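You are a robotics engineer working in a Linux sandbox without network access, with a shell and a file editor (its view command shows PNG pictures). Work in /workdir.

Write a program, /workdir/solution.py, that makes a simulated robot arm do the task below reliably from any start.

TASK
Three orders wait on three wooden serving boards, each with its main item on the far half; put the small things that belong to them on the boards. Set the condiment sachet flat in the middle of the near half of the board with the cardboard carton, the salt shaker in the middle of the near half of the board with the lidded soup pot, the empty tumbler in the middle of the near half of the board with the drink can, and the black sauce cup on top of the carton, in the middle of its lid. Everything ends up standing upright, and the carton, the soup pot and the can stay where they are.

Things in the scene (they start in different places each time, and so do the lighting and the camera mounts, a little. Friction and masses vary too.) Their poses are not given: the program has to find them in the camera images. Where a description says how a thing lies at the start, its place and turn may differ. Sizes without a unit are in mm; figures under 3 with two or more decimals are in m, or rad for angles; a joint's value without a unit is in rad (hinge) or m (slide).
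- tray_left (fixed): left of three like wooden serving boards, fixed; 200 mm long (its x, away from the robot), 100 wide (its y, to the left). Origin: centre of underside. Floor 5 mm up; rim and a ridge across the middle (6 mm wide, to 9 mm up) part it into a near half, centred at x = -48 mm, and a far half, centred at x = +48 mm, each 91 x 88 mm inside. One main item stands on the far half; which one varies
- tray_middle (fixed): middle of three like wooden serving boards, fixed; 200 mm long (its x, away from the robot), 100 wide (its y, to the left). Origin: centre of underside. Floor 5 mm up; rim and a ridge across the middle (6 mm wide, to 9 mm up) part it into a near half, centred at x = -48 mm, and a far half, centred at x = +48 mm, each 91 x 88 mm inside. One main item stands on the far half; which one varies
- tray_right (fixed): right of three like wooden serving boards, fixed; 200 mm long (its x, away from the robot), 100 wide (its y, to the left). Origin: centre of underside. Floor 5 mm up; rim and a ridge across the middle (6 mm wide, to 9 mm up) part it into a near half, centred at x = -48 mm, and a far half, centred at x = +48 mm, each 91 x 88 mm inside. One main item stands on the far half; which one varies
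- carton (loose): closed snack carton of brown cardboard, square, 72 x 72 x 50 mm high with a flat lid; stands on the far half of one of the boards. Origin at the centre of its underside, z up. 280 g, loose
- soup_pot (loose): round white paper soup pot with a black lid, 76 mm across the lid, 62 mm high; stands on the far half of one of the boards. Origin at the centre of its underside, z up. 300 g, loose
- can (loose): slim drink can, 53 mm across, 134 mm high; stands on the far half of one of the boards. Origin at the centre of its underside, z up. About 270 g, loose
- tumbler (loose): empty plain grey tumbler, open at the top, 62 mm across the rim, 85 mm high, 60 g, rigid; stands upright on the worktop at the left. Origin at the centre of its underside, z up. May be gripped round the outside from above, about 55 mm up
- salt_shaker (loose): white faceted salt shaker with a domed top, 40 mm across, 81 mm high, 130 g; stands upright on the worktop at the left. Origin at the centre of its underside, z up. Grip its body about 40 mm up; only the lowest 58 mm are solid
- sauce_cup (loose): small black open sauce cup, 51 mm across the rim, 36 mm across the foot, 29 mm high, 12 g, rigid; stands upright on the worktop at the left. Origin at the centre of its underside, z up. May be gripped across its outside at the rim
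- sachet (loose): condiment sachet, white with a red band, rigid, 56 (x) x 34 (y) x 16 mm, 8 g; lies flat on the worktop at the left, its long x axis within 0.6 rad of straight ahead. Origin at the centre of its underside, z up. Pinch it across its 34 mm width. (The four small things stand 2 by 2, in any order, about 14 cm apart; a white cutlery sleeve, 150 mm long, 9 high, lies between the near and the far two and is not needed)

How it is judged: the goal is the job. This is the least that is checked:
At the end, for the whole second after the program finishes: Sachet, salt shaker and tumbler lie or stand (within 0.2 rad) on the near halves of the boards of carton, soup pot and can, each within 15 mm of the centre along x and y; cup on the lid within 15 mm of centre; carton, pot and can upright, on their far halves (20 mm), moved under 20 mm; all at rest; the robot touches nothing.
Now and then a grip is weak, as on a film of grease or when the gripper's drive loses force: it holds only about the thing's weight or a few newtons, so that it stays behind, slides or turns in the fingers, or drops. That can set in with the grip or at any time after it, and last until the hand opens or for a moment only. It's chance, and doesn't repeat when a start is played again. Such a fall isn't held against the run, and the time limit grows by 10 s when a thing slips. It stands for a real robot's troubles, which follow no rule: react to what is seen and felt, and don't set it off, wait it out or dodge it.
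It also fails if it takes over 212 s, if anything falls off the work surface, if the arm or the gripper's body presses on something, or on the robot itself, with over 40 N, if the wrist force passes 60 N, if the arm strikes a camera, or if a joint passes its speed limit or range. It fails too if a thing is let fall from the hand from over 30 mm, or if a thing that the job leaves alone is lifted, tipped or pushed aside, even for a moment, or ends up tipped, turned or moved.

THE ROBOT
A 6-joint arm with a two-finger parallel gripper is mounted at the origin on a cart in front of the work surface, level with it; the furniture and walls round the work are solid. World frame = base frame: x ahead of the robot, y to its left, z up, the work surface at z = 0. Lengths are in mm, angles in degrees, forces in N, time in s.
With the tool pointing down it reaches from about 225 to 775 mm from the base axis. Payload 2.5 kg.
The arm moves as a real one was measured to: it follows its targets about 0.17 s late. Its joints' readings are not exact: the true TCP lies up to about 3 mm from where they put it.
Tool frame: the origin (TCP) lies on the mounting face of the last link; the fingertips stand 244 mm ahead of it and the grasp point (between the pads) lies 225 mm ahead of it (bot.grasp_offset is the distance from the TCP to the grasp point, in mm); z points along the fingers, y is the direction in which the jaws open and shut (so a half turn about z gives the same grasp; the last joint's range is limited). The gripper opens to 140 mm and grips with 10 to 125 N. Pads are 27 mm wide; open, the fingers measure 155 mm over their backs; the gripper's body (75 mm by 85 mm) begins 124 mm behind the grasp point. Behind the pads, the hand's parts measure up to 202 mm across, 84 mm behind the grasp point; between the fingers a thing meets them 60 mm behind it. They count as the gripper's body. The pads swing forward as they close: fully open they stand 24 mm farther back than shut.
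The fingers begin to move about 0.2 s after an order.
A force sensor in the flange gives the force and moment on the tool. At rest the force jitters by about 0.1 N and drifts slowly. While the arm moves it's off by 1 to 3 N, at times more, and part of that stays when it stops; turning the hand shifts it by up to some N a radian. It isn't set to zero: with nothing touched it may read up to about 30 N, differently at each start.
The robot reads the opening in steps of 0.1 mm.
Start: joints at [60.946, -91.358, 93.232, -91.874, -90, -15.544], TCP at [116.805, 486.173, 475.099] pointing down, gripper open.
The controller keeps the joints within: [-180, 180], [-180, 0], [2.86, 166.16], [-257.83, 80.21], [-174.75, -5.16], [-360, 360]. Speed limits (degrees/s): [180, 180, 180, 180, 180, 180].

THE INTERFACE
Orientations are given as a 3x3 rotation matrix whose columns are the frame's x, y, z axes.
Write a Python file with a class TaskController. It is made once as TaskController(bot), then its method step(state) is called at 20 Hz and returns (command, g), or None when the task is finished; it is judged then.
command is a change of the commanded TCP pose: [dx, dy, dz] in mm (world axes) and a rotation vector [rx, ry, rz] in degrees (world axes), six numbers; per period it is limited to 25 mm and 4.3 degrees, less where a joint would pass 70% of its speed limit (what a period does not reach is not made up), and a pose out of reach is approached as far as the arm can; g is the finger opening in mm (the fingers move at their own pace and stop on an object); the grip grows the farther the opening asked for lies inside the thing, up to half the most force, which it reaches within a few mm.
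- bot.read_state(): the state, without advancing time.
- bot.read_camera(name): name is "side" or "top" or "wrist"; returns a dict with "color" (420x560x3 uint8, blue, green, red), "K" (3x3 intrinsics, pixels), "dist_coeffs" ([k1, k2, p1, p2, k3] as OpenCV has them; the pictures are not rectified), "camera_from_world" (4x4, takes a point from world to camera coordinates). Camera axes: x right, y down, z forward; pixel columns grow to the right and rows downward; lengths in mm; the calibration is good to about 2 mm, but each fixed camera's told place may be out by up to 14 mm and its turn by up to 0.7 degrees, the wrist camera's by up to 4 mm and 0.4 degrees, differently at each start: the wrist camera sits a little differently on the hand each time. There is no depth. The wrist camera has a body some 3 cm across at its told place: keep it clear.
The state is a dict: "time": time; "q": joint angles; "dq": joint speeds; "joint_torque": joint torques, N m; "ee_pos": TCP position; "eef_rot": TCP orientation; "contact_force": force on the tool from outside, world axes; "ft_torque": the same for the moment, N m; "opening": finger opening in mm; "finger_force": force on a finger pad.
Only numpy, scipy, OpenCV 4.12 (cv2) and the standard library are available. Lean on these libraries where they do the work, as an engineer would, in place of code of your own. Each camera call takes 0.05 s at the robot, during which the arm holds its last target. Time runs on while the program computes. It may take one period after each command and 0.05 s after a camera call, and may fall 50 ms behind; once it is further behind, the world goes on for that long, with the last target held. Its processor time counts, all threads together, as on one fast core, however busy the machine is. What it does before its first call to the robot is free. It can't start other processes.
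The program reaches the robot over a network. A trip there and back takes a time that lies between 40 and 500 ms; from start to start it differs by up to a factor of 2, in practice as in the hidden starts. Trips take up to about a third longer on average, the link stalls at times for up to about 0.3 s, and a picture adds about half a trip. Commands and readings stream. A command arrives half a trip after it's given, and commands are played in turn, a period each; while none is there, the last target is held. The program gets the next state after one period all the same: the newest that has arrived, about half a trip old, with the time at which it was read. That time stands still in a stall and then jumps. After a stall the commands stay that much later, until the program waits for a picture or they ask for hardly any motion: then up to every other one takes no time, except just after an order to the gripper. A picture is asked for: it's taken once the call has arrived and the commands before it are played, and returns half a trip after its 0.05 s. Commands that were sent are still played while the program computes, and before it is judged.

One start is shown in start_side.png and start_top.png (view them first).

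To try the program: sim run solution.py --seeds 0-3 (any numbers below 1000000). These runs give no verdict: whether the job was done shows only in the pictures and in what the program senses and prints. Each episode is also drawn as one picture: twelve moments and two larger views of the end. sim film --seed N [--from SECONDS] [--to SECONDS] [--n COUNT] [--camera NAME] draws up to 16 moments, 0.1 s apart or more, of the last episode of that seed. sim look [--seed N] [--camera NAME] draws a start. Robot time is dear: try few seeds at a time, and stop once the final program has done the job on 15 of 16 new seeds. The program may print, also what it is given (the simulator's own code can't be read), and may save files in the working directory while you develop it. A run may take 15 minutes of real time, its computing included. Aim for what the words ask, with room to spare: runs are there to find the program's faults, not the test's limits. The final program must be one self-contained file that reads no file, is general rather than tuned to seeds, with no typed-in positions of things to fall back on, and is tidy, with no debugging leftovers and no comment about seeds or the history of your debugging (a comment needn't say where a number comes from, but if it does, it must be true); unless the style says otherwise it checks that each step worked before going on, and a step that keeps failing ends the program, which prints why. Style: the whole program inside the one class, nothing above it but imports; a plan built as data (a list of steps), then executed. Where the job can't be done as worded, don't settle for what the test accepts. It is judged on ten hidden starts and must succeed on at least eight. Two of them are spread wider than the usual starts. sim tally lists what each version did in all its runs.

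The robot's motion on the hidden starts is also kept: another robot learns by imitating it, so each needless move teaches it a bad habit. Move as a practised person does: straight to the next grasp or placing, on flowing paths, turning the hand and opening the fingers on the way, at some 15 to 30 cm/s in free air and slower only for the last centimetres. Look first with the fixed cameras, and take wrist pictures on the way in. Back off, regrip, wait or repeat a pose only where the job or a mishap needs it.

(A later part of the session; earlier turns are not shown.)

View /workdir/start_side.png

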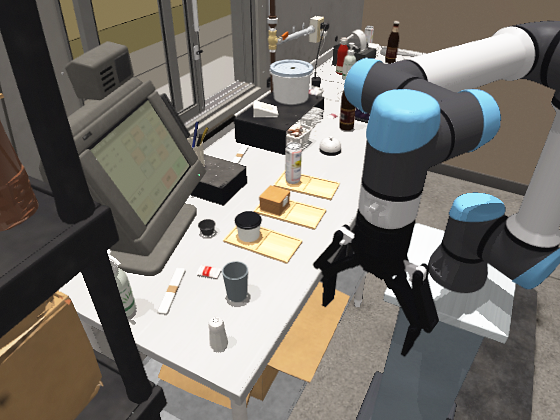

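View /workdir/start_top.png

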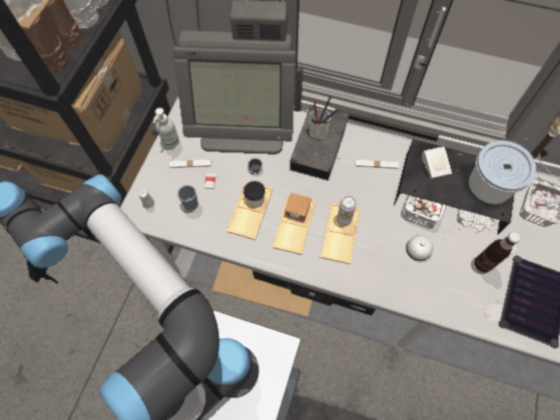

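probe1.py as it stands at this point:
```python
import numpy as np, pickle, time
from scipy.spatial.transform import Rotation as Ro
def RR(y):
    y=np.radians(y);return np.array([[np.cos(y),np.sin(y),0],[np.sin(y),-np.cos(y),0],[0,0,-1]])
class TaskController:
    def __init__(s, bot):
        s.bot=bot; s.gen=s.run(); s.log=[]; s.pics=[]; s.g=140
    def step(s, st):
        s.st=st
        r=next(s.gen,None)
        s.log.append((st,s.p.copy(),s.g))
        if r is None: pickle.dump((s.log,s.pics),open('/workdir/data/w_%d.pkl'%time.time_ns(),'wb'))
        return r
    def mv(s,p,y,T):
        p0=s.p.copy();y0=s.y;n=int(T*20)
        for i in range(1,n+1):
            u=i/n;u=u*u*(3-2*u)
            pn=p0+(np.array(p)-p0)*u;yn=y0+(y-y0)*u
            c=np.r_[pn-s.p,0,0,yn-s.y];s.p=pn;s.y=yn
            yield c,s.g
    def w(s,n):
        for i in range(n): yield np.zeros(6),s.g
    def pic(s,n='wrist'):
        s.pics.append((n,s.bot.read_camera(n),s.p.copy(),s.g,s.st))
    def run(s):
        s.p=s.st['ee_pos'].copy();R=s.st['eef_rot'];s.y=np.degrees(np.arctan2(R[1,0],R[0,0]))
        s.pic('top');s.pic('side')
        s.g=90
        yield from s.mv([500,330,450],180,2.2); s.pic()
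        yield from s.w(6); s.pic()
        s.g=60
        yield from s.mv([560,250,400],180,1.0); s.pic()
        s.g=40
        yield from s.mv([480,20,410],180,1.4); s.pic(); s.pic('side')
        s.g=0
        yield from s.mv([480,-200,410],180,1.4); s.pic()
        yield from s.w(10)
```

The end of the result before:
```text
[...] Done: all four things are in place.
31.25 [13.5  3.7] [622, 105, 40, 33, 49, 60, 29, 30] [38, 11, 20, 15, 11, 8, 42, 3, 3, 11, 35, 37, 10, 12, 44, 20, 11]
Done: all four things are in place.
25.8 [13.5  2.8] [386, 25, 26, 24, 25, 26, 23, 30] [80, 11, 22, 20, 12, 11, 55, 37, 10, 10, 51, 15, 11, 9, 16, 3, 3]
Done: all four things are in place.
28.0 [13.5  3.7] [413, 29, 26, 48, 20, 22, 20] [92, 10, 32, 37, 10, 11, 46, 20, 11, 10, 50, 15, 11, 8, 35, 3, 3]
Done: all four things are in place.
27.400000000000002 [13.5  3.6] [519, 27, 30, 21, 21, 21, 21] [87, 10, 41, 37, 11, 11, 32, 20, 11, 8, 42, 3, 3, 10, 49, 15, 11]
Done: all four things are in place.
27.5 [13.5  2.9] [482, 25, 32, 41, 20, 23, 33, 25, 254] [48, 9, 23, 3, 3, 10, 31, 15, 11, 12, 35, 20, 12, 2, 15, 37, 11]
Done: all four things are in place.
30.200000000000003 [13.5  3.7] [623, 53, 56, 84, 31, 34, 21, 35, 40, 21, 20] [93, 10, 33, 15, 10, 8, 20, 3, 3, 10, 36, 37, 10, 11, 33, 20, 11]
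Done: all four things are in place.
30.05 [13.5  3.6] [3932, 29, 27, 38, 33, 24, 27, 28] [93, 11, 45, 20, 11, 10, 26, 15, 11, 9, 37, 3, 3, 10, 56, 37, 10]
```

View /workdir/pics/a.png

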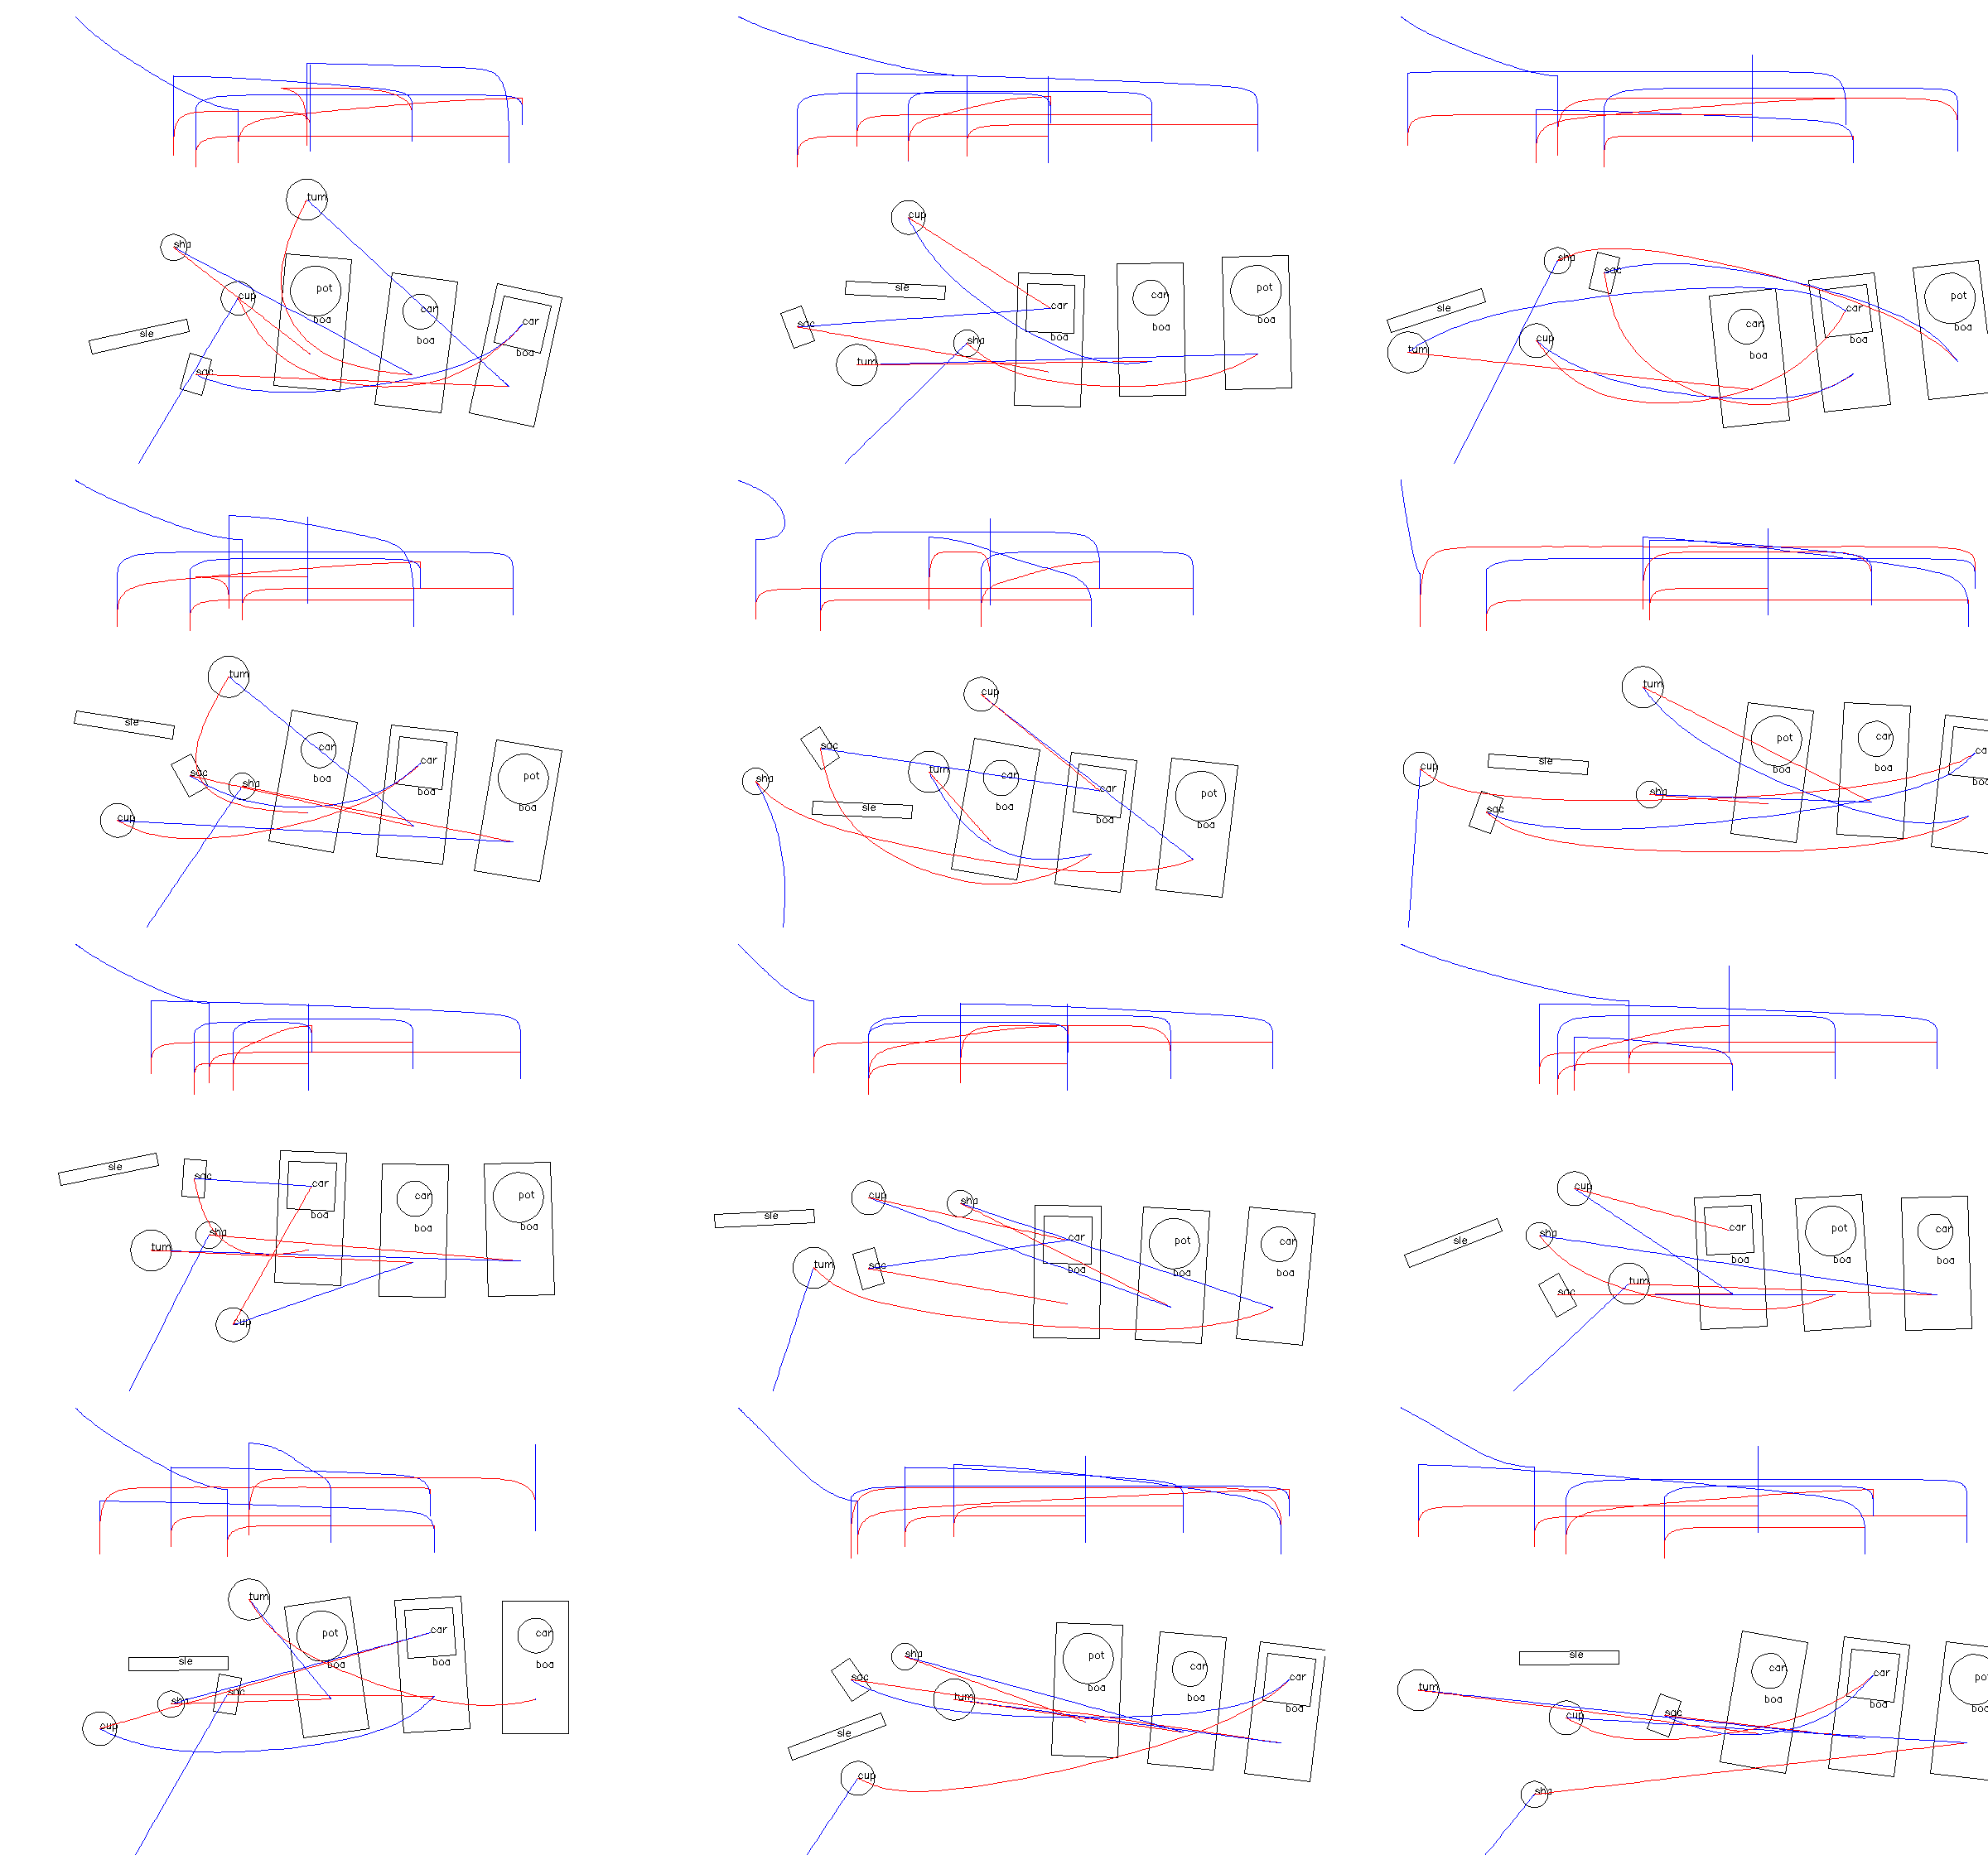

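```bash
cd /workdir; python3 - <<'E'
s=open('probe1.py').read()
a=s.index("        s.pic('top')")
s=s[:a].replace('/w_','/p_')+'''        s.g=140
        yield from s.mv([540,340,560],10,2.2); yield from s.w(3); s.pic()
        yield from s.mv([630,200,540],10,1.0); yield from s.w(3); s.pic()
        yield from s.mv([520,120,470],10,1.0); yield from s.w(3); s.pic()
        yield from s.mv([560,-250,560],0,1.8); yield from s.w(3); s.pic()
'''
open('probe2.py','w').write(s)
E
sim run probe2.py --seeds 3-3; sim run dev.py --seeds 1-1; python3 - <<'E'
import pickle,glob,cv2,numpy as np
p=pickle.load(open(glob.glob('/workdir/data/p_*')[0],'rb'))[1]
im=[cv2.resize((255*(x[1]['color']/255.)**.6).astype(np.uint8),None,fx=1.75,fy=1.75,interpolation=cv2.INTER_CUBIC) for x in p]
cv2.imwrite('/workdir/pics/a.png',np.vstack([np.hstack(im[:2]),np.hstack(im[2:])]))
E
```

View /workdir/pics/a.png

```text
seed 3: ran (9.5 s)
  peaks (forces smoothed over 0.04 s; joint_speed as a share of its limit): {'wrist_N': 1.36, 'joint_speed': 0.27}
seed 3 drawn, picture: /workdir/pics/film_17_3.png
1 run
seed 1: ran (42.21 s, 0.79 s of it while the program computed)
  peaks (forces smoothed over 0.04 s; joint_speed as a share of its limit): {'wrist_N': 4.83, 'joint_speed': 0.53}
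  printed:
    Done: all four things are in place.
    /workdir/data/r_17255424201.pkl
seed 1 drawn, picture: /workdir/pics/film_18_1.png
1 run
```

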